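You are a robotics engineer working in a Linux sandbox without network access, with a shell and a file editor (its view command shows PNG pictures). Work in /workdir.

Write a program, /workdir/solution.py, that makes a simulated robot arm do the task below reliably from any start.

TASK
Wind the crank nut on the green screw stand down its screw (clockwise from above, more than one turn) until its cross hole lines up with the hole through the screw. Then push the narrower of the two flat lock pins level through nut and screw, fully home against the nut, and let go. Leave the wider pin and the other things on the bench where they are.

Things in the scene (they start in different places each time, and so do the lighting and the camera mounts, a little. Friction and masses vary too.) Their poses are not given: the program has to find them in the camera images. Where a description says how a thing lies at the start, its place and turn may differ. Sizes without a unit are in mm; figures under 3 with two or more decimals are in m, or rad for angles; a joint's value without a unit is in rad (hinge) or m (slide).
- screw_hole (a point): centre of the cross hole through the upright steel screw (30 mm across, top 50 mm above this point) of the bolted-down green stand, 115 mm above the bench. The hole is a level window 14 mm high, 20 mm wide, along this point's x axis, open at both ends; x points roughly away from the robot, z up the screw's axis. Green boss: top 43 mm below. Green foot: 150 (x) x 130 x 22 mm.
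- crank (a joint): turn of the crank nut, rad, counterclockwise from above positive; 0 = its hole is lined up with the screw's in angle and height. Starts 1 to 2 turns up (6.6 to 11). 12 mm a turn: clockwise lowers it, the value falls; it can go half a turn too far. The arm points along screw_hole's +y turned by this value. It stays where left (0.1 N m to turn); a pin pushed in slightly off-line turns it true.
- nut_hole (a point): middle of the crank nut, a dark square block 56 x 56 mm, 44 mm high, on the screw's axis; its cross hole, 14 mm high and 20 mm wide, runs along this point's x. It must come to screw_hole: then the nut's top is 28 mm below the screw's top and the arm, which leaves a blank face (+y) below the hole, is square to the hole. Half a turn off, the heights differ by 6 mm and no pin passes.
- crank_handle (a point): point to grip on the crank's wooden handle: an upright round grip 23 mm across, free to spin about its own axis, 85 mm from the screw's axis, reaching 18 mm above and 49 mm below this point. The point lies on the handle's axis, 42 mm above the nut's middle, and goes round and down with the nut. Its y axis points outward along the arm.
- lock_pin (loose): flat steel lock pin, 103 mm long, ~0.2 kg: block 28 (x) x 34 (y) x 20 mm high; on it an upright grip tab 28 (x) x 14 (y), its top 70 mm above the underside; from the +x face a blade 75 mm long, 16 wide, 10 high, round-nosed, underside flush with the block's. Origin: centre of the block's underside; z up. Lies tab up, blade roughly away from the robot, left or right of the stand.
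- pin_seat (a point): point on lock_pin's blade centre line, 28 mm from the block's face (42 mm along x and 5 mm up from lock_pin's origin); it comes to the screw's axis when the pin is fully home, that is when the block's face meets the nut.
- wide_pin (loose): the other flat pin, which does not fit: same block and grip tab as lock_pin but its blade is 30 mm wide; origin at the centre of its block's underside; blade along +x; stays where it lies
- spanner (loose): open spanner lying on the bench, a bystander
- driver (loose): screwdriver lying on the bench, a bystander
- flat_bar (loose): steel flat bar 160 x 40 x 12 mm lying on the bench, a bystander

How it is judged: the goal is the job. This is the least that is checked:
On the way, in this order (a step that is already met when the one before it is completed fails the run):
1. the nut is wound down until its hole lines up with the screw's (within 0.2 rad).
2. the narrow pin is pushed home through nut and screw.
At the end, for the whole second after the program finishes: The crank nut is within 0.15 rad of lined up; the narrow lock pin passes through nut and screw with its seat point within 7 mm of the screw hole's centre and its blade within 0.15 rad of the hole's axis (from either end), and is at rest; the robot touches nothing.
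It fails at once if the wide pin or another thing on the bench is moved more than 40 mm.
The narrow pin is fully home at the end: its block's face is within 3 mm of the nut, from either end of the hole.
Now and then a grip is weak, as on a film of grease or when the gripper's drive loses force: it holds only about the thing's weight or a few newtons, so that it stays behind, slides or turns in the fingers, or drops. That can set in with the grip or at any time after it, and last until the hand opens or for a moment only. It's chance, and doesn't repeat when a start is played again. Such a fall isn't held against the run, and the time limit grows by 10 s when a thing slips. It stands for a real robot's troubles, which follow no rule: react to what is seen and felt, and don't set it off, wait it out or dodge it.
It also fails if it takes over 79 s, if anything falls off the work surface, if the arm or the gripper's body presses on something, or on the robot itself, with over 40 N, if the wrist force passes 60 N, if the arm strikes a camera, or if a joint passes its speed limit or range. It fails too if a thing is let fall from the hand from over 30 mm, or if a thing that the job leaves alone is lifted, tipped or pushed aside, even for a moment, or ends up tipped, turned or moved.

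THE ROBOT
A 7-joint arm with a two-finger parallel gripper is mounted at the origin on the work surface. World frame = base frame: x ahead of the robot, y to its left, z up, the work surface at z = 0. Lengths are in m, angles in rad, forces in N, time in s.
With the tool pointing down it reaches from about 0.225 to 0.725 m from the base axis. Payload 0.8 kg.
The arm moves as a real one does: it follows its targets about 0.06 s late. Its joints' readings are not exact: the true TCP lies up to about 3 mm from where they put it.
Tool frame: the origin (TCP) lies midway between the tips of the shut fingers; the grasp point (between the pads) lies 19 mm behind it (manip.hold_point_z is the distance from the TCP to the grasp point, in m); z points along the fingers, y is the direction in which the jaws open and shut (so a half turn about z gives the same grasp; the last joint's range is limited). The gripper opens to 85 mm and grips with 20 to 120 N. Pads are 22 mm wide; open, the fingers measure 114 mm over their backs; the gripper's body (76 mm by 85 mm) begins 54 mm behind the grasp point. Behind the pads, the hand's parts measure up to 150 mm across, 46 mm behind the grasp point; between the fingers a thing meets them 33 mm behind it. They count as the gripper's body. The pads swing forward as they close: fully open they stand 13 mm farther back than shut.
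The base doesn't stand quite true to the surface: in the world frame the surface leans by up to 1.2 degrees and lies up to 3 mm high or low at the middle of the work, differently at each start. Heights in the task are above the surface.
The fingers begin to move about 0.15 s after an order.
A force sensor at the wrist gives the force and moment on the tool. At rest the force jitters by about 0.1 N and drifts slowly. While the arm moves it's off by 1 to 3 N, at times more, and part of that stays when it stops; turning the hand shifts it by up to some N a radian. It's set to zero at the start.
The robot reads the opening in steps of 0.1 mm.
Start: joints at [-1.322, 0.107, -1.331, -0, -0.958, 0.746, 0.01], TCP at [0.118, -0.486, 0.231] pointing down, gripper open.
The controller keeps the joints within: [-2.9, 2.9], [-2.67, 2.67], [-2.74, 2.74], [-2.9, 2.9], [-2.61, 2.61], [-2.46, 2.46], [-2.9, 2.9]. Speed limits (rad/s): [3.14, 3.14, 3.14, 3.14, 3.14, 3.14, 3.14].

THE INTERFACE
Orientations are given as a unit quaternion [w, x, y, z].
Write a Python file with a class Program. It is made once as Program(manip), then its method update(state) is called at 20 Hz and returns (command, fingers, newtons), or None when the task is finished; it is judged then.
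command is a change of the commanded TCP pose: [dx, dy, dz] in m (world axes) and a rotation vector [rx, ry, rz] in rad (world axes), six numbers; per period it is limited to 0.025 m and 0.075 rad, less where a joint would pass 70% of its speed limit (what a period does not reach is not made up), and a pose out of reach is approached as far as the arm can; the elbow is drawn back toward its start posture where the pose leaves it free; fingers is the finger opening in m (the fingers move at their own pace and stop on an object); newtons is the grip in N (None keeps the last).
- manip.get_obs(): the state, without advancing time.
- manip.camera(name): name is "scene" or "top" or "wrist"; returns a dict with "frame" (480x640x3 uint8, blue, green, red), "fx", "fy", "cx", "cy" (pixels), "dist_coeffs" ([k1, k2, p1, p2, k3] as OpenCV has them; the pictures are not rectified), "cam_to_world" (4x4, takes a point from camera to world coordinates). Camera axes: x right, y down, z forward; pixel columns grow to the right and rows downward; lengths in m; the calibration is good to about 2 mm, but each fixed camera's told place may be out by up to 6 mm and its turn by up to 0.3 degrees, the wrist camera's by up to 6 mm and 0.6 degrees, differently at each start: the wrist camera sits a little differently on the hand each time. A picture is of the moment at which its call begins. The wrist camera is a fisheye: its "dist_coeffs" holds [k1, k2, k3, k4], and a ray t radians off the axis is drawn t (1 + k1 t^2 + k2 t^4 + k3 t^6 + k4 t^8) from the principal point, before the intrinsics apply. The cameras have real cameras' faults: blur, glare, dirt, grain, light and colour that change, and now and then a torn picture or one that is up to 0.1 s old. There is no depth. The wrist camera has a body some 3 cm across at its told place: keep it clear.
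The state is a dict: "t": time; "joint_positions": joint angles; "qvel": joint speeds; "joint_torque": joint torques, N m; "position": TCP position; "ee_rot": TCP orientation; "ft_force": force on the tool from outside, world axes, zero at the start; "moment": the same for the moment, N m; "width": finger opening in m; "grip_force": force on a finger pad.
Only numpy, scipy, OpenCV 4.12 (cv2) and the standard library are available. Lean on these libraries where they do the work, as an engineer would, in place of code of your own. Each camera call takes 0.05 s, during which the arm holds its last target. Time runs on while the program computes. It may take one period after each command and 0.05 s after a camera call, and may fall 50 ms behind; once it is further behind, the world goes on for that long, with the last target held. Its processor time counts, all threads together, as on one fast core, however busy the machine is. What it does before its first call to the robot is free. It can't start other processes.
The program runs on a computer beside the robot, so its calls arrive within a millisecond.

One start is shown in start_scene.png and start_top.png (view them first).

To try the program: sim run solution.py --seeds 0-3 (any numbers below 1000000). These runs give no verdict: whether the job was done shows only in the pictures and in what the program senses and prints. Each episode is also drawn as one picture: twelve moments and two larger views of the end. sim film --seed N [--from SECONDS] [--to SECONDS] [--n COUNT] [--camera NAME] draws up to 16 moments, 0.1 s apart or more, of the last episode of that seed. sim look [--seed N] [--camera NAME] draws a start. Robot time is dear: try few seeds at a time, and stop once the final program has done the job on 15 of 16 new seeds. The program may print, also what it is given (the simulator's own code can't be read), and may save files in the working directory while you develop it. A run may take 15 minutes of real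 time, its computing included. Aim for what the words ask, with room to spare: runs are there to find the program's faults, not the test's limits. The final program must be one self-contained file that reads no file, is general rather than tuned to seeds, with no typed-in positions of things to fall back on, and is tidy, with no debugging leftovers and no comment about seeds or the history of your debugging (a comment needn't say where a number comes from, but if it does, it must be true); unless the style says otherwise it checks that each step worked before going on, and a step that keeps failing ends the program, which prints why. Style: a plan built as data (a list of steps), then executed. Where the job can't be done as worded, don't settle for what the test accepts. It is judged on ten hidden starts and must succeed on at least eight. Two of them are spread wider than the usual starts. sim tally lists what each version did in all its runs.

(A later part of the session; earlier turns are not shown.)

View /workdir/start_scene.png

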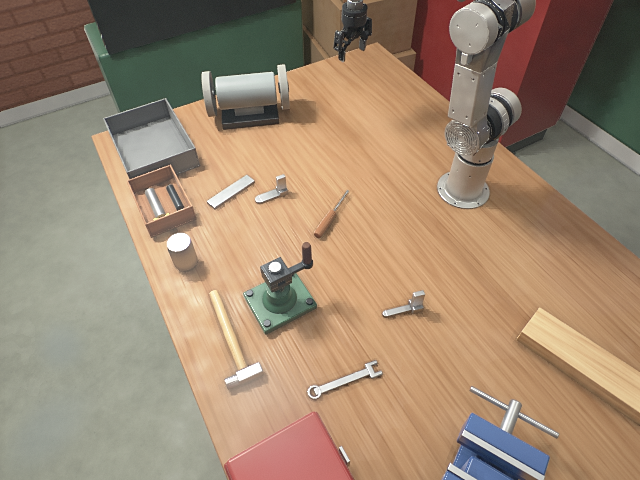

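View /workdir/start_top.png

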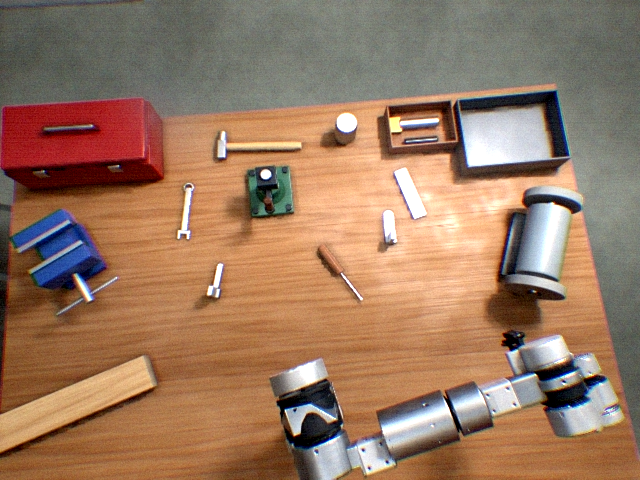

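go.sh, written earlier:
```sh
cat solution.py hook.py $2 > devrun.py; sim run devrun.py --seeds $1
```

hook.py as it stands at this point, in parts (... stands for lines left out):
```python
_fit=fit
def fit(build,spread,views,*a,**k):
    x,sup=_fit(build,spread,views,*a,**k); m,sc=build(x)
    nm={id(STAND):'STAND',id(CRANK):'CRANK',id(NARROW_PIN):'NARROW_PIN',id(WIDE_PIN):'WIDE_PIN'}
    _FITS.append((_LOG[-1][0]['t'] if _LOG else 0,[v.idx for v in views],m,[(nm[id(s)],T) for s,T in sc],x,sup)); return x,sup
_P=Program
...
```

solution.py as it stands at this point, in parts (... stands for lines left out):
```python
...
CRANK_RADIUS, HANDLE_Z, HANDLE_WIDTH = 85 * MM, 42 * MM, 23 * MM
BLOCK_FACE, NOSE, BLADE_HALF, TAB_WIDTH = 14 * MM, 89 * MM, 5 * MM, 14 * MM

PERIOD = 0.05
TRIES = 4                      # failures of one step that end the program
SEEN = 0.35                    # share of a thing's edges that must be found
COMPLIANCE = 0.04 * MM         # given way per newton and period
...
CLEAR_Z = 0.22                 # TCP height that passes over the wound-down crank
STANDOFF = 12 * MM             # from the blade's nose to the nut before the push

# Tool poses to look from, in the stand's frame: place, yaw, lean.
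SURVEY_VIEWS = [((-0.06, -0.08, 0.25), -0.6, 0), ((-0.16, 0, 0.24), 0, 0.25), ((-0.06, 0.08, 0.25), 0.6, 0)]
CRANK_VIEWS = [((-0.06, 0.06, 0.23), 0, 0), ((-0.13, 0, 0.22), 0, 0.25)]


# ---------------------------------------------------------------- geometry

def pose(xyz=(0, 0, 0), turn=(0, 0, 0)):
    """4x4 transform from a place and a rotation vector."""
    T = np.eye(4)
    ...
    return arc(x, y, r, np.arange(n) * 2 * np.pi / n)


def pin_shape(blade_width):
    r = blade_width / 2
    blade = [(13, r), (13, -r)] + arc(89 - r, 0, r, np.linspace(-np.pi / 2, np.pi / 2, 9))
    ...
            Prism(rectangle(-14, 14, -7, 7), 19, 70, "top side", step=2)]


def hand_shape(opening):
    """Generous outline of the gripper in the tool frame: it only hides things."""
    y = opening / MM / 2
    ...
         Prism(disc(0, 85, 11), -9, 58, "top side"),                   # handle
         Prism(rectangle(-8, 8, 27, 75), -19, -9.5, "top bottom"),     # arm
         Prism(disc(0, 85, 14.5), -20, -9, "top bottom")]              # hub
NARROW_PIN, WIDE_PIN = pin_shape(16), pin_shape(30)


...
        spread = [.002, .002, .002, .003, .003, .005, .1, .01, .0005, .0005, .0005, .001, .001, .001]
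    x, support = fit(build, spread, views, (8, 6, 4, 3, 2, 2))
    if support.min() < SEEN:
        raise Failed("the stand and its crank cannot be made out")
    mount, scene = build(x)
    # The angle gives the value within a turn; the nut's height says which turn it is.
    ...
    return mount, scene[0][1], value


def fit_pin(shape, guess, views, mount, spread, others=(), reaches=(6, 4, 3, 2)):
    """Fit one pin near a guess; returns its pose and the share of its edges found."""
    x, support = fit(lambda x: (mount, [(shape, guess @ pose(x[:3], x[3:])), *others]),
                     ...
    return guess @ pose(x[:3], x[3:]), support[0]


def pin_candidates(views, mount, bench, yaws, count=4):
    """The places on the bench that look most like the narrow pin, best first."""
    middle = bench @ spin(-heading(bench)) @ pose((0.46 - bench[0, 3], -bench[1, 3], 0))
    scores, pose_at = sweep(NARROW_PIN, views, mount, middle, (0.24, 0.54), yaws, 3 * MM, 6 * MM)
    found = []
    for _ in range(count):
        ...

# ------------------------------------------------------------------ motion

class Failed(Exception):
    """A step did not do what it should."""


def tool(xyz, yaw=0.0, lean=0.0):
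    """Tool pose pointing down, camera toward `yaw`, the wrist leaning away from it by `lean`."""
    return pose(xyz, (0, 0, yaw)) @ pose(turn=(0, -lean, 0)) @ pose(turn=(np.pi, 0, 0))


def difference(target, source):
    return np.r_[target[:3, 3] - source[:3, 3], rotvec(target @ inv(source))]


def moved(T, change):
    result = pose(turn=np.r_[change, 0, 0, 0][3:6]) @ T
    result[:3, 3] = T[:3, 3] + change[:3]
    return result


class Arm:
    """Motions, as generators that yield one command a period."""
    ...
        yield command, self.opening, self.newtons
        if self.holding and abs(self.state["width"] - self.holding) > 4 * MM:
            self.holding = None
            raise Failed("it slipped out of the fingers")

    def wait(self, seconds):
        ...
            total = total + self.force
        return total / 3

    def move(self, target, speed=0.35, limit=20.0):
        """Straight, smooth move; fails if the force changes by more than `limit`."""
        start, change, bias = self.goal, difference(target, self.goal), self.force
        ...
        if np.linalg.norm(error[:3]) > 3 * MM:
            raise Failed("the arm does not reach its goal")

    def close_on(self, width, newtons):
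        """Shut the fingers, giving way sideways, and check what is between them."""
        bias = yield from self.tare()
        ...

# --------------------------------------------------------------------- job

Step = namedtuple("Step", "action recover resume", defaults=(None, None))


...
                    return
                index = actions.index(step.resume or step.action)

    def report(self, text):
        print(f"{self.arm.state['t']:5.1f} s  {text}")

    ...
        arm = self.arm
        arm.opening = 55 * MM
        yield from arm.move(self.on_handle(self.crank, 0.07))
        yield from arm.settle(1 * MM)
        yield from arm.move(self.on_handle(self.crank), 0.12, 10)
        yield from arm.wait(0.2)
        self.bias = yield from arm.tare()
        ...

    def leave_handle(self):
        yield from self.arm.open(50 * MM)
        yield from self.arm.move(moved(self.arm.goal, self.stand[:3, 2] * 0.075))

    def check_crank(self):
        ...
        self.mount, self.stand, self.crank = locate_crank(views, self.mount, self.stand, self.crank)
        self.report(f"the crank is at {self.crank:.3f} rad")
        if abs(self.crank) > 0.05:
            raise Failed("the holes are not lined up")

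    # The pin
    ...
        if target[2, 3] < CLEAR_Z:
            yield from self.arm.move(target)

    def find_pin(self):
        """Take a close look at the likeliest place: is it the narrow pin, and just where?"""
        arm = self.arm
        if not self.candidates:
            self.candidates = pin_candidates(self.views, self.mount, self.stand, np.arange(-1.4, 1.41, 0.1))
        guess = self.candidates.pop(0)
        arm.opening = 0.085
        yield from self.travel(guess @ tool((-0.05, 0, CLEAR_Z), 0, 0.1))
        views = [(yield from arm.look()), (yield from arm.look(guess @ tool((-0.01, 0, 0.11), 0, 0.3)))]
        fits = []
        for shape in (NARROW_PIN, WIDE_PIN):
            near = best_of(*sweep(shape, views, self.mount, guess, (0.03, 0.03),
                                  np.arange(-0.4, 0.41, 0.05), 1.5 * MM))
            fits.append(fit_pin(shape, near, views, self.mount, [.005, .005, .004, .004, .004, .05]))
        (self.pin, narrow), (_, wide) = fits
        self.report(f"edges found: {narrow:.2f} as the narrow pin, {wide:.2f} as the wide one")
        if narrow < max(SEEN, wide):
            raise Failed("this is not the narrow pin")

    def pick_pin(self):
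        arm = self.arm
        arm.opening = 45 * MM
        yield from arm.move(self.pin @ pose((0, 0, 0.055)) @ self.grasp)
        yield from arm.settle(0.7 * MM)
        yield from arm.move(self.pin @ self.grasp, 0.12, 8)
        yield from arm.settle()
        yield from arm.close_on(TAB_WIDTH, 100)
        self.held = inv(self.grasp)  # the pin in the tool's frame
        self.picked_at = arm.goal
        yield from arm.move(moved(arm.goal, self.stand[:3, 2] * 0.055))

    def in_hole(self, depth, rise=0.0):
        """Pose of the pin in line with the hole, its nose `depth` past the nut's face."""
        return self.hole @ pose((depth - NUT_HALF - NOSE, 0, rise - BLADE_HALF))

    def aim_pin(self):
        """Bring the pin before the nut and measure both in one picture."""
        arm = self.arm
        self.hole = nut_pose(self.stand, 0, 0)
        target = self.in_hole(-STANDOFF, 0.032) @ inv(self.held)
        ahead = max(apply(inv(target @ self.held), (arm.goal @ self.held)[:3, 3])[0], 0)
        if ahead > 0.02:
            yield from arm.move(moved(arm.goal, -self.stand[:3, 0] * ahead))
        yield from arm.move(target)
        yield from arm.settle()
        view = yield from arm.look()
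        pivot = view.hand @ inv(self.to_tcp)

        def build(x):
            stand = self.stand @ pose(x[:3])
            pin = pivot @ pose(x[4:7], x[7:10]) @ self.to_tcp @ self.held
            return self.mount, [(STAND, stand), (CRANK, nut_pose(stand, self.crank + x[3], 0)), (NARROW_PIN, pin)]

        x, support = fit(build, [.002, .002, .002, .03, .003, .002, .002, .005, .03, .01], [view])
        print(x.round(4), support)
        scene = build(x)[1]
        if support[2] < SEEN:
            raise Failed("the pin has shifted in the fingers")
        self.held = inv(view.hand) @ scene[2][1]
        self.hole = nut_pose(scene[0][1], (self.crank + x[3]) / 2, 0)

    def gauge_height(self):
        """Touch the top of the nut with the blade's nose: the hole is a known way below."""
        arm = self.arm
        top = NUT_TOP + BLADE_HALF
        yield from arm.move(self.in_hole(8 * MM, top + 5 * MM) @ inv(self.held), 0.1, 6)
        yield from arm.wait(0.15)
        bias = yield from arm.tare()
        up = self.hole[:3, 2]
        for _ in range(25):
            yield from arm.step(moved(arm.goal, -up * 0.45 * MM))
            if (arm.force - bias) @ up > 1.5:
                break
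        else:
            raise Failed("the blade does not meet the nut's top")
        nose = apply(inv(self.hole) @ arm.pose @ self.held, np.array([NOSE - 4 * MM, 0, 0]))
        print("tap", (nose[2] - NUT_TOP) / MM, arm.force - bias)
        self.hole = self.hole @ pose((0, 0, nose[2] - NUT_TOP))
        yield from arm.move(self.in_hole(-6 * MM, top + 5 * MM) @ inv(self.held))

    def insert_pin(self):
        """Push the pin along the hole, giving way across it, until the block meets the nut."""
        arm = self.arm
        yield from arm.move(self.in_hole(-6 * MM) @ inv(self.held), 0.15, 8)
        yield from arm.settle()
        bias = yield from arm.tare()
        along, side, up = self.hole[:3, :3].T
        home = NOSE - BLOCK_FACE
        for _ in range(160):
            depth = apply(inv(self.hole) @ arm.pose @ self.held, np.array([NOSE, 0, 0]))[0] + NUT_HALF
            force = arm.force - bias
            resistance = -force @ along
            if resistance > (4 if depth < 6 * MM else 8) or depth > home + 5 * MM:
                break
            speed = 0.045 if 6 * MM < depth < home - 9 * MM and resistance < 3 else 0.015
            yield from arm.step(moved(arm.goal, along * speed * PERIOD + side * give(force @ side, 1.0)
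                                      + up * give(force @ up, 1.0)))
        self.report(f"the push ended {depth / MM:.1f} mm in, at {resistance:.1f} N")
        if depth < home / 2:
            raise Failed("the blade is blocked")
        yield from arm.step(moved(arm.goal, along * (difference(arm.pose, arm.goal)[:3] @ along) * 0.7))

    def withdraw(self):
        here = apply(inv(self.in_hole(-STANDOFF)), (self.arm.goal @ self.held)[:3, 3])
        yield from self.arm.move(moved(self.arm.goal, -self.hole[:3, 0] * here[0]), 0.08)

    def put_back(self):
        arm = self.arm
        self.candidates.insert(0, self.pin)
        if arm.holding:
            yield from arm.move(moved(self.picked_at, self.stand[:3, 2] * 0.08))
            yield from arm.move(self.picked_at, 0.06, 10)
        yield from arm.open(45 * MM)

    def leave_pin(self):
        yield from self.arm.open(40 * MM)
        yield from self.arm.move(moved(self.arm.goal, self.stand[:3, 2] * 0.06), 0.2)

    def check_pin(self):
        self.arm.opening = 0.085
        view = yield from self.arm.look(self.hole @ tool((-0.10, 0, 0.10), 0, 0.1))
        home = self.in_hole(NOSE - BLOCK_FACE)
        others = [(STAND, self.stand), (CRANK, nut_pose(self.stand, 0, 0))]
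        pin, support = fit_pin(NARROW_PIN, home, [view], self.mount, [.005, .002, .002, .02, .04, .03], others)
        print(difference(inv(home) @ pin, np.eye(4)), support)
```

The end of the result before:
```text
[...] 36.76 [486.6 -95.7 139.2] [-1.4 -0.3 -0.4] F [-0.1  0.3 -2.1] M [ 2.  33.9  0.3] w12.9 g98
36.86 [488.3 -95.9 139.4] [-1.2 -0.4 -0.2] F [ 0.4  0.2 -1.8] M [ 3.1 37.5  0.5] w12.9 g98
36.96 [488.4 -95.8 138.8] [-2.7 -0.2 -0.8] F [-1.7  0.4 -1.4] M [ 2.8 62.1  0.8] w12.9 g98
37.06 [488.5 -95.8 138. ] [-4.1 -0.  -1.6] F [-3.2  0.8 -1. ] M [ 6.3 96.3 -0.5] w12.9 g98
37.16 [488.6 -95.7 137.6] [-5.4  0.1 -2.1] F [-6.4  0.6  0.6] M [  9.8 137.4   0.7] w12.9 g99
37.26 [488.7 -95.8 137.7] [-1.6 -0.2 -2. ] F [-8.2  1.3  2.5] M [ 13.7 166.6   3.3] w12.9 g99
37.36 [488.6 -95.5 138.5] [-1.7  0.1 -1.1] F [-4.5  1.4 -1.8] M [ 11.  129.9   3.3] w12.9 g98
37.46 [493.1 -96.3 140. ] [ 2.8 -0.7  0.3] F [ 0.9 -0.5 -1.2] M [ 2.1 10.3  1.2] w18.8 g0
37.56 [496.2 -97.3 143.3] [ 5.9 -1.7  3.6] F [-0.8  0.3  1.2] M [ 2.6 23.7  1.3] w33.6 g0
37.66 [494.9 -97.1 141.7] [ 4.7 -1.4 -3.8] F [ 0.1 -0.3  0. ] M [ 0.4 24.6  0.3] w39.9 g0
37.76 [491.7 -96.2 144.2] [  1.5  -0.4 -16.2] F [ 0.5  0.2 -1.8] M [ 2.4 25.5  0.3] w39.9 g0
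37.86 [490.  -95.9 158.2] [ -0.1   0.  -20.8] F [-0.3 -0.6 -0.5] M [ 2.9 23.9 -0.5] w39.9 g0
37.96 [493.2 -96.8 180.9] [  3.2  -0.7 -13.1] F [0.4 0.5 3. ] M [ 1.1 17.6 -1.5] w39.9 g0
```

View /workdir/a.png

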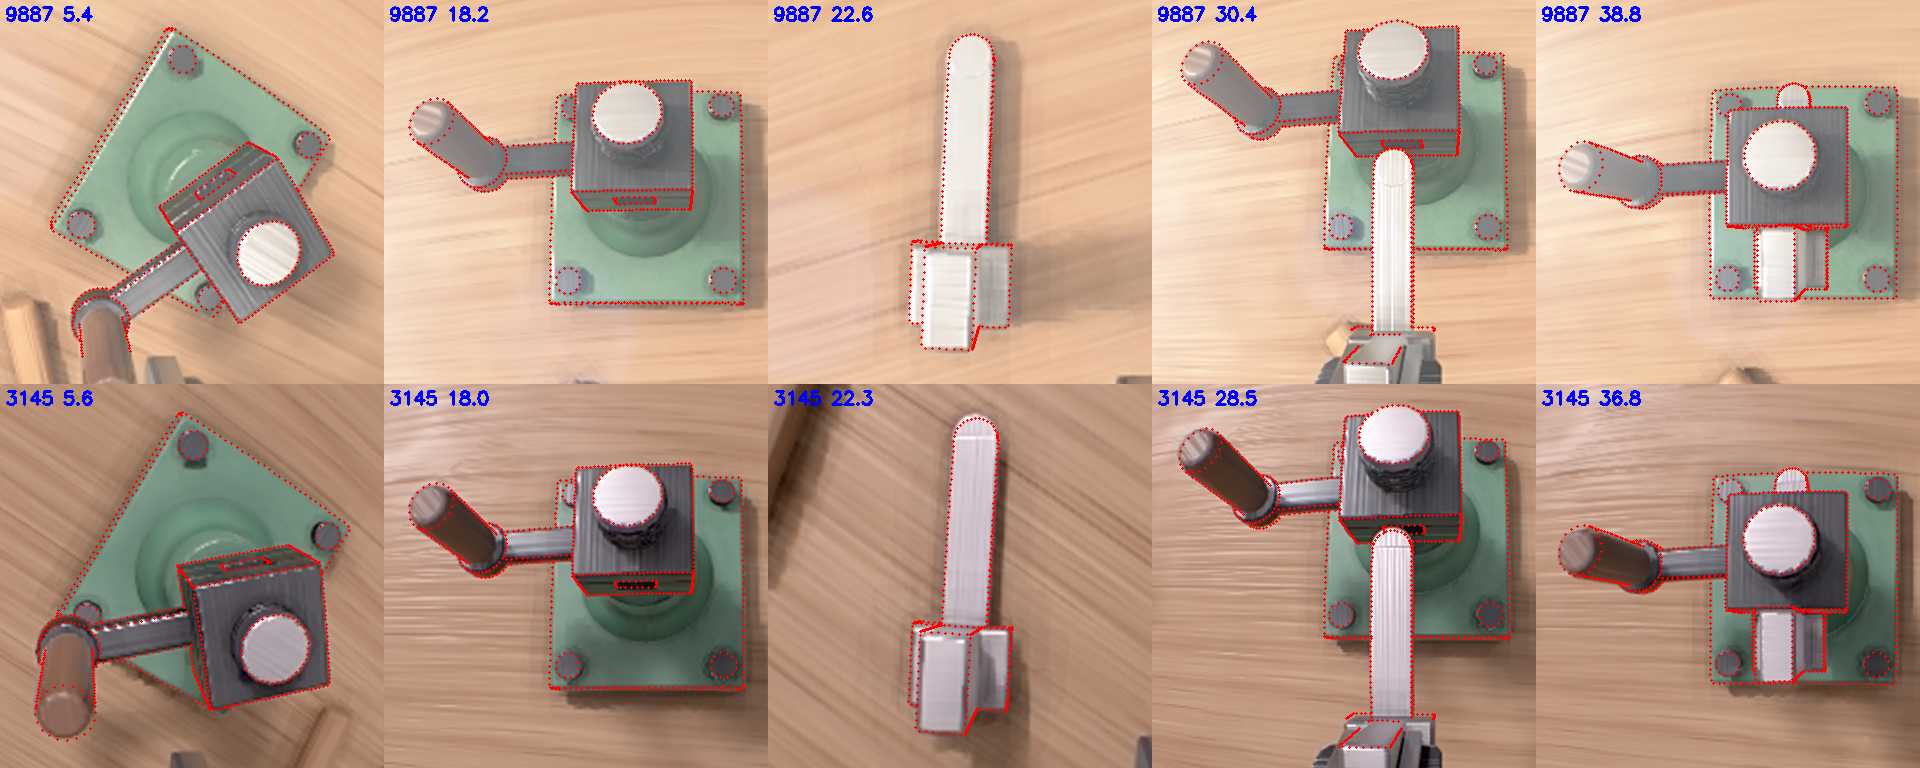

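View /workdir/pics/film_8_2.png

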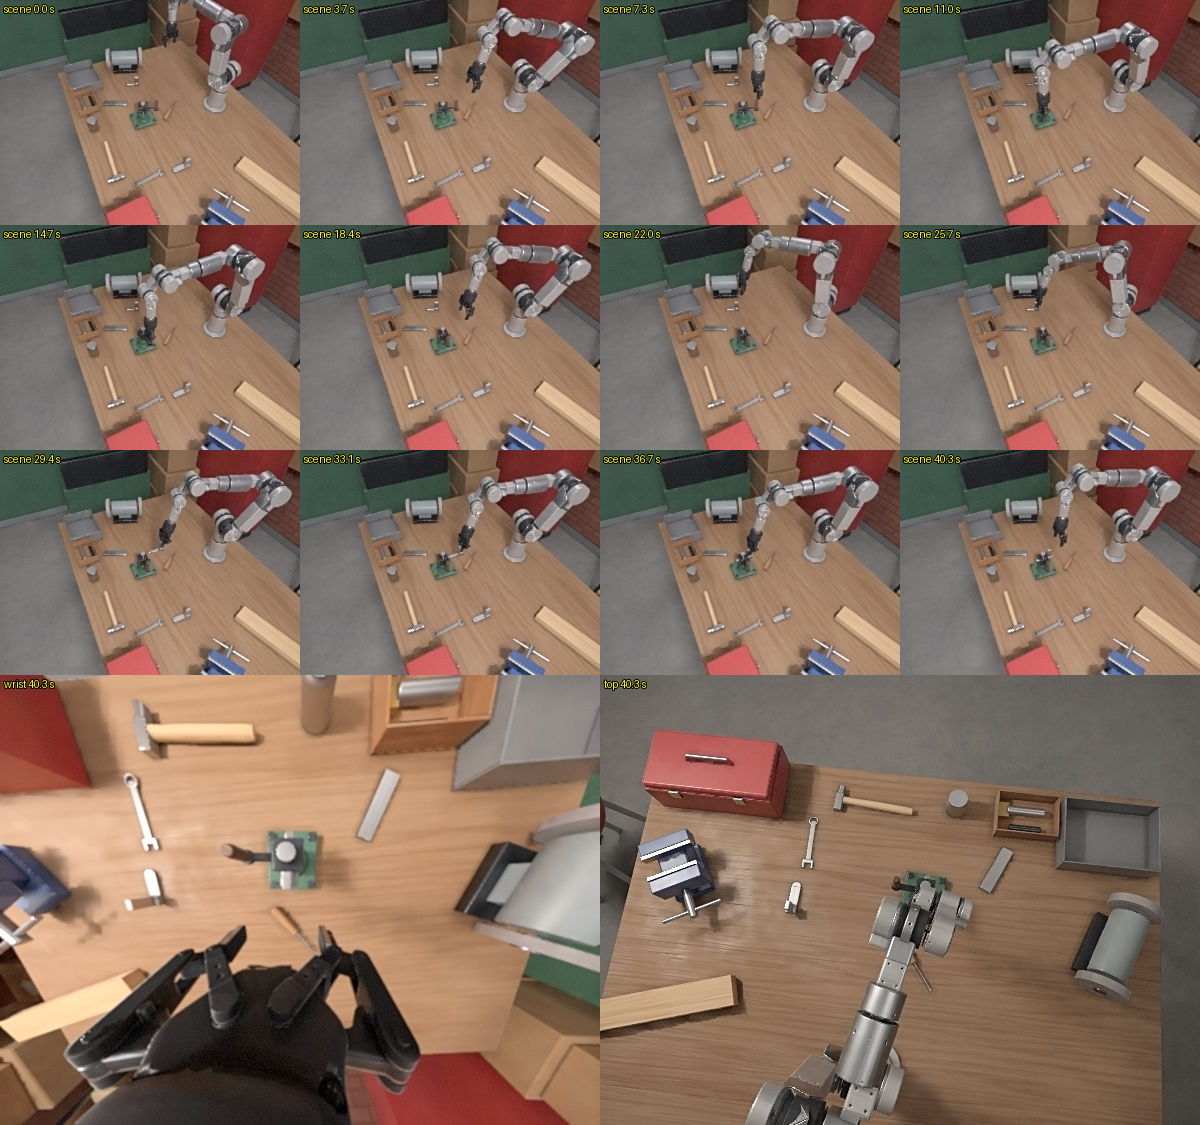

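```bash
cd /workdir; python3 - <<'E'
s=open('solution.py').read()
def rep(a,b,n=1):
    global s
    assert s.count(a)>=1,a
    s=s.replace(a,b)
def between(a,b,new):
    global s
    i=s.index(a);j=s.index(b,i) if b else len(s)
    s=s[:i]+new+s[j:]
between('def pin_shape','def hand_shape','''def blade_shape(width):
    r = width / 2
    nose = arc(89 - r, 0, r, np.linspace(-np.pi / 2, np.pi / 2, 9))
    return [Prism([(13, r), (13, -r)] + nose, 0, 10, step=2)]


''')
rep('NARROW_PIN, WIDE_PIN = pin_shape(16), pin_shape(30)','''PIN_BODY = [Prism(rectangle(-14, 14, -17, 17), 0, 20, step=2),         # block
            Prism(rectangle(-14, 14, -7, 7), 19, 70, "top side", step=2)]  # tab
NARROW_BLADE, WIDE_BLADE = blade_shape(16), blade_shape(30)''')
rep('raise Failed("the stand and its','raise Unseen("the stand and its')
between('def fit_pin','def pin_candidates','''def fit_pin(blade, guess, views, mount, spread, others=()):
    """Fit a pin near a guess; returns its pose and the shares of blade and body edges found."""
    def build(x):
        pin = guess @ pose(x[:3], x[3:])
        return mount, [(blade, pin), (PIN_BODY, pin), *others]

    x, support = fit(build, spread, views)
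    return guess @ pose(x[:3], x[3:]), support[0], support[1]


''')
rep('sweep(NARROW_PIN, views, mount, middle, (0.24, 0.54), yaws, 3 * MM, 6 * MM)','sweep(NARROW_BLADE + PIN_BODY, views, mount, middle, (0.24, 0.54),\n                            yaws, 3 * MM, 6 * MM)')
rep('''class Failed(Exception):
    """A step did not do what it should."""


''','')
rep('''

# ---------------------------------------------------------------- geometry''','''

class Failed(Exception):
    """A step did not do what it should."""


class Unseen(Failed):
    """The pictures do not show what they should."""


class Lost(Failed):
    """What was in the fingers is gone."""


class OffLine(Failed):
    """The nut's hole is not lined up with the screw's."""


# ---------------------------------------------------------------- geometry''')
rep('raise Failed("it slipped','raise Lost("it slipped')
rep('raise Failed("the holes are not','raise OffLine("the holes are not')
between('    def move(self','    def close_on','''    def move(self, target, speed=0.4, limit=20.0):
        """Straight, smooth move; backs off and fails if the force changes by more than `limit`."""
        start, change, bias = self.goal, difference(target, self.goal), self.force
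        distance, angle = np.linalg.norm(change[:3]), np.linalg.norm(change[3:])
        seconds = max(1.57 * distance / speed, 1.57 * angle / 1.35, (1.8 * distance) ** (1 / 3), 0.2)
        path = [start]
        for s in np.linspace(0, np.pi, int(seconds / PERIOD) + 2)[1:]:
            path.append(moved(start, change * (1 - np.cos(s)) / 2))
            yield from self.step(path[-1])
            if np.linalg.norm(self.force - bias) > limit:
                for goal in path[-2:-7:-1]:
                    yield from self.step(goal)
                raise Failed("the hand ran into something")

    def settle(self, tolerance=0.7 * MM):
        """Take out what is left between the goal and the measured pose."""
        yield from self.wait(0.25)
        close = 0
        for _ in range(20):
            error = difference(self.goal, self.pose)
            close = close + 1 if np.linalg.norm(error * (1, 1, 1, .1, .1, .1)) < tolerance else 0
            if close == 2:
                return
            yield from self.step(trim=np.clip(0.18 * error, -0.01, 0.01))
        if np.linalg.norm(error[:3]) > 4 * MM:
            raise Failed("the arm does not reach its goal")

''')
between('Step = namedtuple','    def report','''# After a failure the first remedy for that kind is taken: its recovery runs, if it has one, and
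# the plan carries on from `resume`. A step without a remedy is simply tried again.
Step = namedtuple("Step", "action remedies", defaults=((),))
Remedy = namedtuple("Remedy", "kind recovery resume")


class Program:
    def __init__(self, manip):
        self.arm = Arm(manip)
        self.to_tcp = pose((0, 0, manip.hold_point_z))
        self.grasp = tool((-2 * MM, 0, 48 * MM), lean=0.3) @ self.to_tcp  # tool in the pin's frame
        self.mount = np.eye(4)  # the wrist camera's true pose in its told one
        self.candidates = []
        on_handle = [Remedy(Failed, self.leave_handle, self.check_crank)]
        with_pin = [Remedy(Lost, self.search_bench, self.find_pin),
                    Remedy(OffLine, self.put_back, self.check_crank),
                    Remedy(Failed, self.put_back, self.find_pin)]
        self.plan = [
            Step(self.survey),
            Step(self.grip_handle, on_handle),
            Step(self.wind, on_handle),
            Step(self.leave_handle),
            Step(self.check_crank, [Remedy(OffLine, None, self.grip_handle)]),
            Step(self.find_pin),
            Step(self.pick_pin, with_pin),
            Step(self.aim_pin, with_pin),
            Step(self.gauge_height, with_pin),
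            Step(self.line_up_pin, with_pin),
            Step(self.push_pin, [Remedy(Lost, None, self.leave_pin),
                                 Remedy(Failed, self.withdraw, self.aim_pin)]),
            Step(self.leave_pin),
            Step(self.check_pin, [Remedy(Lost, self.search_bench, self.find_pin),
                                  Remedy(Failed, self.regrip_pin, self.push_pin)]),
        ]
        self.commands = self.execute()

    def update(self, state):
        self.arm.sense(state)
        return next(self.commands, None)

    def execute(self):
        actions = [step.action for step in self.plan]
        failures = Counter()
        index = 0
        while index < len(self.plan):
            step = self.plan[index]
            why = yield from self.attempt(step.action)
            if why is None:
                index += 1
                continue
            failures[index] += 1
            if failures[index] == TRIES:
                self.report(f"giving up: {step.action.__name__} keeps failing: {why}")
                return
            remedy = next((r for r in step.remedies if isinstance(why, r.kind)), None)
            if remedy:
                if remedy.recovery:
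                    yield from self.attempt(remedy.recovery)
                index = actions.index(remedy.resume)

    def attempt(self, action):
        """Run one action; returns its failure, if any."""
        try:
            yield from action()
        except Failed as why:
            self.report(f"{action.__name__} failed: {why}")
            return why
        self.report(f"{action.__name__} done")

''')
rep('''        yield from arm.settle(1 * MM)
''','''        yield from arm.settle(1.2 * MM)
''')
rep('''self.stand[:3, 2] * 0.075))''','''self.stand[:3, 2] * 0.075), 0.2)''')
between('    def find_pin',None,'''    def find_pin(self):
        """Take a close look at the likeliest place: is it the narrow pin, and just where?"""
        arm = self.arm
        if not self.candidates:
            self.candidates = pin_candidates(self.views, self.mount, self.stand, np.arange(-1.4, 1.41, 0.1))
        guess = self.candidates.pop(0)
        arm.opening = 0.085
        yield from self.travel(guess @ tool((-0.05, 0, CLEAR_Z), 0, 0.1))
        views = [(yield from arm.look()), (yield from arm.look(guess @ tool((-0.01, 0, 0.11), 0, 0.3)))]
        fits = []
        for blade in (NARROW_BLADE, WIDE_BLADE):
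            near = best_of(*sweep(blade + PIN_BODY, views, self.mount, guess, (0.03, 0.03),
                                  np.arange(-0.4, 0.41, 0.05), 1.5 * MM))
            fits.append(fit_pin(blade, near, views, self.mount, [.005, .005, .004, .004, .004, .05]))
        (self.pin, narrow, body), (_, wide, _) = fits
        self.report(f"edges found: body {body:.2f}, narrow blade {narrow:.2f}, wide blade {wide:.2f}")
        if min(body, narrow) < SEEN or narrow < wide:
            raise Unseen("this is not the narrow pin")

    def grip_pin(self):
        arm = self.arm
        arm.opening = 45 * MM
        yield from arm.move(self.pin @ pose((0, 0, 0.05)) @ self.grasp)
        yield from arm.settle(1.2 * MM)
        yield from arm.move(self.pin @ self.grasp, 0.1, 8)
        yield from arm.settle()
        yield from arm.close_on(TAB_WIDTH, 100)
        # The pads square the pin up; its place along them and its pitch are as it was found.
        found = inv(self.grasp) @ inv(arm.pose @ inv(self.grasp)) @ self.pin @ self.grasp
        self.held = pose(found[:3, 3] * (1, 0, 1), rotvec(found) * (0, 1, 0)) @ inv(self.grasp)

    def pick_pin(self):
        self.held = inv(self.grasp)  # the pin in the tool's frame
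        yield from self.grip_pin()
        self.picked_at = self.arm.goal
        yield from self.arm.move(moved(self.picked_at, self.stand[:3, 2] * 0.055), 0.1)

    def in_hole(self, depth, rise=0.0):
        """Pose of the pin in line with the hole, its nose `depth` past the nut's face."""
        return self.hole @ pose((depth - NUT_HALF - NOSE, 0, rise - BLADE_HALF))

    def depth(self, pin):
        """How far a pin's nose is past the nut's face."""
        return apply(inv(self.hole) @ pin, np.array([NOSE, 0, BLADE_HALF]))[0] + NUT_HALF

    def drawn_back(self, hand):
        """The hand's pose, drawn back so far that the pin in it can pass before the stand."""
        ahead = (inv(self.hole) @ hand @ self.held)[0, 3] + NOSE + NUT_HALF + STANDOFF
        return moved(hand, -self.hole[:3, 0] * max(ahead, 0))

    def carry(self, target):
        for waypoint in (self.arm.goal, target):
            if np.linalg.norm(difference(self.drawn_back(waypoint), waypoint)) > 0.015:
                yield from self.arm.move(self.drawn_back(waypoint))
        yield from self.arm.move(target, 0.35)

    def aim_pin(self):
        """Bring the pin before the nut and measure both in one picture."""
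        arm = self.arm
        self.hole = nut_pose(self.stand, 0, 0)
        yield from self.carry(self.in_hole(-STANDOFF, HOVER) @ inv(self.held))
        yield from arm.settle(1.2 * MM)
        view = yield from arm.look()
        pivot = view.hand @ inv(self.to_tcp)

        def build(x):
            stand = self.stand @ pose(x[:3])
            pin = pivot @ pose(x[4:7], x[7:10]) @ self.to_tcp @ self.held
            return self.mount, [(STAND, stand), (CRANK, nut_pose(stand, self.crank + x[3], 0)),
                                (NARROW_BLADE, pin), (PIN_BODY, pin)]

        x, support = fit(build, [.002, .002, .002, .05, .004, .002, .004, .005, .06, .01], [view],
                         (12, 8, 5, 3, 2))
        print(x.round(4), support.round(2))
        if support[2] < SEEN or np.linalg.norm(x[4:7]) > 7 * MM or abs(x[8]) > 0.08:
            raise Failed("the pin has shifted in the fingers")
        if abs(self.crank + x[3]) > 0.1:
            raise OffLine("the nut has been turned")
        # One picture gives the pitch less well than the flat bench did, unless the pin has turned.
        x, _ = fit(build, [.002, .002, .002, .03, .002, .002, .002, .005, .003, .01], [view])
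        print(x.round(4))
        scene = build(x)[1]
        self.held = inv(view.hand) @ scene[2][1]
        self.hole = nut_pose(scene[0][1], (self.crank + x[3]) / 2, 0)

    def gauge_height(self):
        """Touch the top of the nut with the blade's nose: the hole is a known way below."""
        arm = self.arm
        yield from arm.move(self.in_hole(8 * MM, HOVER) @ inv(self.held), 0.06, 6)
        yield from arm.wait(0.1)
        bias = yield from arm.tare()
        up = self.hole[:3, 2]
        for _ in range(30):
            yield from arm.step(moved(arm.goal, -up * 0.45 * MM))
            if (arm.force - bias) @ up > 1.5:
                break
        else:
            raise Failed("the blade does not meet the nut's top")
        nose = apply(inv(self.hole) @ arm.pose @ self.held, np.array([NOSE - 4 * MM, 0, 0]))
        print("tap", (nose[2] - NUT_TOP) / MM, arm.force - bias)
        self.hole = self.hole @ pose((0, 0, nose[2] - NUT_TOP))

    def line_up_pin(self):
        arm = self.arm
        yield from arm.move(self.in_hole(-7 * MM, HOVER + 2 * MM) @ inv(self.held), 0.06, 8)
        yield from arm.move(self.in_hole(-7 * MM) @ inv(self.held), 0.08, 8)
        yield from arm.settle()
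        self.bias = yield from arm.tare()

    def push_pin(self):
        """Push the pin along the hole, giving way across it, until the block meets the nut."""
        arm = self.arm
        along, side, up = self.hole[:3, :3].T
        for _ in range(160):
            depth, force = self.depth(arm.pose @ self.held), arm.force - self.bias
            resistance = -force @ along
            if resistance > (3.5 if depth < 8 * MM else 7) or depth > HOME + 5 * MM:
                break
            speed = 0.045 if 6 * MM < depth < HOME - 9 * MM and resistance < 3 else 0.015
            yield from arm.step(moved(arm.goal, along * speed * PERIOD + side * give(force @ side, 1.0)
                                      + up * give(force @ up, 1.0)))
        self.report(f"the push ended {depth / MM:.1f} mm in, at {resistance:.1f} N")
        if depth < HOME / 2:
            raise Failed("the blade is blocked")
        for _ in range(15):  # ease off, so that the hand does not spring forward as it opens
            if -(arm.force - self.bias) @ along < 3.5:
                break
            yield from arm.step(moved(arm.goal, -along * 0.6 * MM))

    def leave_pin(self):
        yield from self.arm.open(40 * MM)
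        yield from self.arm.move(moved(self.arm.goal, self.stand[:3, 2] * 0.06), 0.15)

    def check_pin(self):
        """See that the pin lies in the hole with its block against the nut."""
        self.arm.opening = 0.085
        views = []
        for place, yaw, lean in PIN_VIEWS:
            views.append((yield from self.arm.look(self.stand @ tool(place, yaw, lean))))
        self.mount, self.stand, self.crank = locate_crank(views, self.mount, self.stand, 0.0)
        self.hole = nut_pose(self.stand, self.crank, 0)
        others = [(STAND, self.stand), (CRANK, self.hole)]
        spread = [.006, .0015, .001, .02, .03, .03]
        for depth in np.arange(HOME, 0, -10 * MM):
            sag = min(0.15, 4 * MM / depth) * (depth < HOME)  # a pin part way in hangs on its blade
            guess = self.hole @ pose((-NUT_HALF, 0, -7 * MM), (0, -sag, 0)) @ pose((depth - NOSE, 0, 0))
            pin, blade, body = fit_pin(NARROW_BLADE, guess, views, self.mount, spread, others)
            print(depth, blade, body, self.depth(pin), difference(inv(self.hole) @ pin, np.eye(4)).round(4))
            if depth == HOME or body > seen:
                self.pin, seen = pin, body
            if seen > 0.55:
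                break
        if seen < SEEN:
            raise Lost("the pin is not in the hole")
        gap = HOME - self.depth(self.pin)
        self.report(f"the block is {gap / MM:.1f} mm from the nut, the crank at {self.crank:.3f} rad")
        if gap > 2 * MM:
            raise Failed("the pin is not home")

    # Recoveries

    def withdraw(self):
        yield from self.arm.move(self.drawn_back(self.arm.goal), 0.08)

    def put_back(self):
        """Stand the pin where it was picked up; an easy grip lets the bench right it."""
        arm = self.arm
        self.candidates.insert(0, self.pin)
        if arm.holding:
            yield from self.carry(moved(self.picked_at, self.stand[:3, 2] * 0.1))
            arm.newtons = 20
            try:
                yield from arm.move(self.picked_at, 0.1, 12)
            except Failed:
                pass  # a pin that has slid down the pads meets the bench early
        yield from arm.open(45 * MM)

    def regrip_pin(self):
        self.bias = self.arm.force
        yield from self.grip_pin()

    def search_bench(self):
        """Look anew for a pin that has stayed behind or fallen."""
        arm = self.arm
        arm.opening = 0.085
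        x, y = arm.goal[:2, 3]
        above = tool((x, y, CLEAR_Z), np.arctan2(y, x), 0.1)
        yield from self.travel(above)
        self.views = [(yield from arm.look()), arm.picture("scene")]
        self.candidates = pin_candidates(self.views, self.mount, self.stand, np.arange(-2.5, 2.51, 0.1))
''')
rep('''CRANK_VIEWS =''','''PIN_VIEWS = [((-0.09, 0, 0.21), 0, 0.15), ((-0.08, -0.04, 0.22), 0, 0)]
CRANK_VIEWS =''')
rep('''
PERIOD = 0.05''','''HOME = NOSE - BLOCK_FACE       # depth of the nose past the nut's face when the pin is home

PERIOD = 0.05''')
rep('''
# Tool poses to look''','''HOVER = NUT_TOP + BLADE_HALF + 6 * MM  # rise of the blade that clears the nut's top

# Tool poses to look''')
open('solution.py','w').write(s)
h=open('hook.py').read().replace("id(NARROW_PIN):'NARROW_PIN',id(WIDE_PIN):'WIDE_PIN'","id(NARROW_BLADE):'NARROW_BLADE',id(WIDE_BLADE):'WIDE_BLADE',id(PIN_BODY):'PIN_BODY'")
open('hook.py','w').write(h)
E
sed -i 's/WIDE_PIN/WIDE_BLADE/' ins.py; sh go.sh 4-11
```

```text
seed 4: ran (40.63 s, 1.82 s of it while the program computed)
  peaks (forces smoothed over 0.04 s; joint_speed as a share of its limit): {'wrist_N': 7.97, 'joint_speed': 0.48}
  printed:
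      5.5 s  the crank is 8.49 rad up
    tag 6256
      5.5 s  survey done
     11.3 s  grip_handle done
     17.4 s  wind done
     18.4 s  leave_handle done
     20.5 s  the crank is at -0.019 rad
     20.5 s  check_crank done
     23.6 s  edges found: body 0.58, narrow blade 0.85, wide blade 0.26
     23.6 s  find_pin done
     27.4 s  pick_pin done
    [-0.      0.0001  0.0001  0.0053  0.0002 -0.0002 -0.0033  0.0006  0.0222
     -0.0038] [0.75 0.73 0.79 0.43]
    [ 0.      0.0001  0.0001  0.0052 -0.0002 -0.0004 -0.001   0.0014  0.0003
     -0.0051]
     28.9 s  aim_pin done
    tap -3.042527976093015 [-0.44464733  0.41281444  1.68038276]
     31.1 s  gauge_height done
     32.7 s  line_up_pin done
     35.6 s  the push ended 74.0 mm in, at 8.0 N
     36.0 s  push_pin done
     37.0 s  leave_pin done
    0.075 0.5963840913958848 0.6420731600373983 0.07472651482881779 [-0.0422 -0.0005 -0.0075 -0.0012 -0.0191 -0.0108]
     38.9 s  the block is 0.3 mm from the nut, the crank at -0.018 rad
     38.9 s  check_pin done
seed 5: ran (42.53 s, 1.88 s of it while the program computed)
  peaks (forces smoothed over 0.04 s; joint_speed as a share of its limit): {'wrist_N': 8.1, 'joint_speed': 0.51}
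  printed:
      5.9 s  the crank is 8.82 rad up
    tag 7535
      5.9 s  survey done
     11.6 s  grip_handle done
     17.9 s  wind done
     18.8 s  leave_handle done
     20.8 s  the crank is at -0.021 rad
     20.8 s  check_crank done
     24.7 s  edges found: body 0.62, narrow blade 0.91, wide blade 0.58
     24.7 s  find_pin done
     28.7 s  pick_pin done
    [ 0.      0.0003  0.001   0.0023  0.0036  0.0005 -0.002   0.0001 -0.0512
     -0.0068] [0.7  0.72 0.77 0.29]
    [ 0.0002  0.0003  0.0011  0.0023 -0.0006  0.0005 -0.0004  0.0013  0.0004
     -0.0056]
     30.7 s  aim_pin done
    tap -2.6969241255324765 [ 0.2758722  -0.14670539  1.85161371]
     32.9 s  gauge_height done
     34.5 s  line_up_pin done
     37.4 s  the push ended 73.5 mm in, at 7.5 N
     37.8 s  push_pin done
     38.8 s  leave_pin done
    0.075 0.6141046687866314 0.6522416102527873 0.07483780594402274 [-0.0421 -0.0008 -0.0073 -0.0062 -0.0105 -0.0009]
     40.7 s  the block is 0.2 mm from the nut, the crank at -0.025 rad
     40.7 s  check_pin done
seed 6: ran (42.23 s, 2.48 s of it while the program computed)
  peaks (forces smoothed over 0.04 s; joint_speed as a share of its limit): {'wrist_N': 8.58, 'joint_speed': 0.51}
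  printed:
      5.9 s  the crank is 8.44 rad up
    tag 9585
      5.9 s  survey done
     10.4 s  grip_handle done
     16.4 s  wind done
     17.4 s  leave_handle done
     19.3 s  the crank is at 0.002 rad
     19.3 s  check_crank done
     23.2 s  edges found: body 0.46, narrow blade 0.91, wide blade 0.30
     23.2 s  find_pin done
     27.1 s  pick_pin done
    [-0.0003  0.0003  0.0005  0.0031 -0.0001  0.0002 -0.0017  0.0007  0.0137
     -0.0022] [0.71 0.71 0.71 0.38]
    [-0.0003  0.0003  0.0004  0.0031  0.0001  0.0002 -0.0013  0.0017  0.0007
     -0.0035]
     30.0 s  aim_pin done
    tap 0.9638669330881907 [-0.81824296  0.0644047   2.48510765]
     31.9 s  gauge_height done
     33.5 s  line_up_pin done
     36.5 s  the push ended 73.8 mm in, at 7.0 N
     37.0 s  push_pin done
     38.0 s  leave_pin done
    0.075 0.6274606647264016 0.46325230900238934 0.07410044808971991 [-0.0428  0.001  -0.0073 -0.0013 -0.016  -0.0099]
    0.065 0.194202559669257 0.22731610735765587 0.06286075909296925 [-0.0538  0.0011 -0.0086 -0.0028 -0.0451  0.002 ]
    0.05500000000000001 0.2632270832304153 0.17724620688277437 0.05267377323803911 [-0.0634  0.0011 -0.0095 -0.0057 -0.0966  0.0114]
    0.04500000000000001 0.2482189568604722 0.14907448444968655 0.04271643592540428 [-0.0737  0.001  -0.0111  0.0038 -0.0683  0.0187]
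    0.03500000000000002 0.21115623970913208 0.13902629137349626 0.0336693442880677 [-0.0825  0.001  -0.0132  0.0081 -0.0907  0.0174]
    0.025000000000000022 0.19133362774140905 0.1436507771699805 0.024263007134752202 [-0.091   0.0008 -0.0166  0.0059 -0.1503  0.0183]
    0.015000000000000027 0.17298952093085226 0.16617747950650627 0.014035565801132261 [-0.1012  0.0004 -0.0181  0.0047 -0.1523  0.02  ]
    0.005000000000000032 0.16028151730802565 0.13616746611679945 0.003999974431089574 [-0.1111  0.0006 -0.0195  0.0002 -0.1581  0.0177]
     39.7 s  the block is 0.9 mm from the nut, the crank at 0.003 rad
     39.7 s  check_pin done
seed 7: ran (38.85 s, 1.85 s of it while the program computed)
  peaks (forces smoothed over 0.04 s; joint_speed as a share of its limit): {'wrist_N': 9.15, 'joint_speed': 0.43}
  printed:
      5.5 s  the crank is 6.65 rad up
    tag 3806
      5.5 s  survey done
      9.9 s  grip_handle done
     14.9 s  wind done
     15.8 s  leave_handle done
     17.9 s  the crank is at 0.011 rad
     17.9 s  check_crank done
     21.1 s  edges found: body 0.46, narrow blade 0.91, wide blade 0.53
     21.1 s  find_pin done
     24.8 s  pick_pin done
    [ 0.      0.0003  0.0007  0.002   0.0003 -0.0008 -0.002   0.0009  0.0129
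     -0.003 ] [0.67 0.6  0.61 0.46]
    [ 0.0001  0.0003  0.0008  0.002  -0.0002 -0.0008 -0.0004  0.0026  0.
     -0.0044]
     26.9 s  aim_pin done
    tap -1.6807659968778448 [-0.50506076  0.2284003   1.58869746]
     29.0 s  gauge_height done
     30.6 s  line_up_pin done
     33.6 s  the push ended 73.5 mm in, at 8.1 N
     34.1 s  push_pin done
     35.1 s  leave_pin done
    0.075 0.6653794624342969 0.5823902739624006 0.0753176083724214 [-0.0416 -0.0005 -0.0074 -0.0188 -0.0158 -0.0013]
     37.0 s  the block is -0.3 mm from the nut, the crank at 0.011 rad
     37.0 s  check_pin done
seed 8: ran (42.22 s, 2.42 s of it while the program computed)
  peaks (forces smoothed over 0.04 s; joint_speed as a share of its limit): {'wrist_N': 7.6, 'joint_speed': 0.4}
  printed:
      5.5 s  the crank is 10.43 rad up
    tag 8021
      5.5 s  survey done
     10.1 s  grip_handle done
     17.4 s  wind done
     18.4 s  leave_handle done
     20.4 s  the crank is at -0.004 rad
     20.4 s  check_crank done
     24.1 s  edges found: body 0.56, narrow blade 0.92, wide blade 0.10
     24.1 s  find_pin done
     27.9 s  pick_pin done
    [-0.0005 -0.0002  0.0006  0.0029 -0.0011  0.0001  0.0004  0.0004  0.0034
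     -0.0018] [0.71 0.68 0.73 0.14]
    [-0.0004 -0.0002  0.0006  0.0029 -0.0009  0.0001 -0.0003  0.0005 -0.
     -0.002 ]
     30.0 s  aim_pin done
    tap -2.5522242732076044 [-0.06736172  0.02834279  2.14314694]
     32.2 s  gauge_height done
     33.9 s  line_up_pin done
     37.0 s  the push ended 75.7 mm in, at 7.0 N
     37.5 s  push_pin done
     38.5 s  leave_pin done
    0.075 0.6371031114710616 0.6173457669068689 0.07413672837183677 [-0.0428 -0.001  -0.0074  0.0015 -0.0095  0.006 ]
     40.2 s  the block is 0.9 mm from the nut, the crank at -0.003 rad
     40.2 s  check_pin done
seed 9: ran (44.74 s, 2.24 s of it while the program computed)
  peaks (forces smoothed over 0.04 s; joint_speed as a share of its limit): {'wrist_N': 8.61, 'joint_speed': 0.65}
  printed:
      5.7 s  the crank is 9.64 rad up
    tag 0926
      5.7 s  survey done
     11.6 s  grip_handle done
     18.4 s  wind done
     19.4 s  leave_handle done
     21.4 s  the crank is at -0.005 rad
     21.4 s  check_crank done
     25.7 s  edges found: body 0.52, narrow blade 0.89, wide blade 0.37
     25.7 s  find_pin done
     29.5 s  pick_pin done
    [-0.0007  0.      0.0007  0.0039  0.0006 -0.0002  0.      0.0011 -0.0157
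     -0.0006] [0.77 0.67 0.89 0.15]
    [-0.0007  0.      0.0007  0.0039 -0.0003 -0.0002  0.0004  0.0007 -0.0001
      0.0006]
     32.4 s  aim_pin done
    tap -3.1504947561259087 [0.24061193 0.66464074 1.64448003]
     34.6 s  gauge_height done
     36.3 s  line_up_pin done
     39.4 s  the push ended 76.1 mm in, at 7.9 N
     40.0 s  push_pin done
     41.0 s  leave_pin done
    0.075 0.6473872346803546 0.5723395321299048 0.07476881059090969 [-0.0422 -0.0006 -0.0075 -0.008  -0.0135 -0.0052]
     42.8 s  the block is 0.2 mm from the nut, the crank at -0.004 rad
     42.8 s  check_pin done
seed 10: ran (50.55 s, 2.25 s of it while the program computed)
  peaks (forces smoothed over 0.04 s; joint_speed as a share of its limit): {'wrist_N': 9.63, 'joint_speed': 0.48}
  printed:
      5.6 s  the crank is 10.43 rad up
    tag 9941
      5.6 s  survey done
      9.7 s  grip_handle done
     17.0 s  wind done
     17.9 s  leave_handle done
     20.0 s  the crank is at -0.000 rad
     20.0 s  check_crank done
     23.8 s  edges found: body 0.56, narrow blade 0.89, wide blade 0.29
     23.8 s  find_pin done
     27.4 s  pick_pin failed: it slipped out of the fingers
     29.6 s  search_bench done
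     32.7 s  edges found: body 0.58, narrow blade 0.90, wide blade 0.26
     32.7 s  find_pin done
     36.4 s  pick_pin done
    [-0.0002  0.0003  0.001   0.0035 -0.0018 -0.     -0.0025  0.0003  0.0184
      0.0003] [0.76 0.71 0.7  0.43]
    [-0.0001  0.0003  0.001   0.0034 -0.0007 -0.0001 -0.0007  0.0008  0.0001
     -0.0012]
     38.6 s  aim_pin done
    tap -1.496253667618696 [ 0.00884727 -0.20256735  1.75815326]
     40.6 s  gauge_height done
     42.3 s  line_up_pin done
     45.3 s  the push ended 74.8 mm in, at 8.6 N
     45.9 s  push_pin done
     46.9 s  leave_pin done
    0.075 0.6479214595221892 0.6412933916438903 0.07505263083894365 [-0.0419  0.001  -0.0074 -0.0034 -0.0142 -0.0084]
     48.6 s  the block is -0.1 mm from the nut, the crank at -0.001 rad
     48.6 s  check_pin done
seed 11: ran (39.93 s, 1.97 s of it while the program computed)
  peaks (forces smoothed over 0.04 s; joint_speed as a share of its limit): {'wrist_N': 9.36, 'joint_speed': 0.44}
  printed:
      5.2 s  the crank is 7.36 rad up
    tag 0400
      5.2 s  survey done
      9.5 s  grip_handle done
     14.9 s  wind done
     15.8 s  leave_handle done
     17.9 s  the crank is at 0.008 rad
     17.9 s  check_crank done
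     21.7 s  edges found: body 0.64, narrow blade 0.91, wide blade 0.15
     21.7 s  find_pin done
     25.5 s  pick_pin done
    [-0.0001  0.0003  0.0008  0.0021 -0.0001  0.0001 -0.0006  0.0014  0.0001
      0.0009] [0.78 0.71 0.81 0.13]
    [ 0.0001  0.0003  0.0007  0.0023 -0.0014  0.0002 -0.001   0.0017  0.0004
      0.0011]
     28.0 s  aim_pin done
    tap -0.9899905027048808 [-0.71224203  0.28555261  2.03026599]
     30.1 s  gauge_height done
     31.8 s  line_up_pin done
     34.8 s  the push ended 73.5 mm in, at 8.5 N
     35.3 s  push_pin done
     36.3 s  leave_pin done
    0.075 0.6342013468965888 0.5871078062156765 0.0751915881567562 [-0.0417  0.0004 -0.0077 -0.0039 -0.0141 -0.0061]
     38.0 s  the block is -0.2 mm from the nut, the crank at 0.009 rad
     38.0 s  check_pin done
seed 4 drawn, picture: /workdir/pics/film_16_4.png
seed 5 drawn, picture: /workdir/pics/film_16_5.png
seed 6 drawn, picture: /workdir/pics/film_16_6.png
seed 7 drawn, picture: /workdir/pics/film_16_7.png
seed 8 drawn, picture: /workdir/pics/film_16_8.png
seed 9 drawn, picture: /workdir/pics/film_16_9.png
seed 10 drawn, picture: /workdir/pics/film_16_10.png
seed 11 drawn, picture: /workdir/pics/film_16_11.png
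8 run
```

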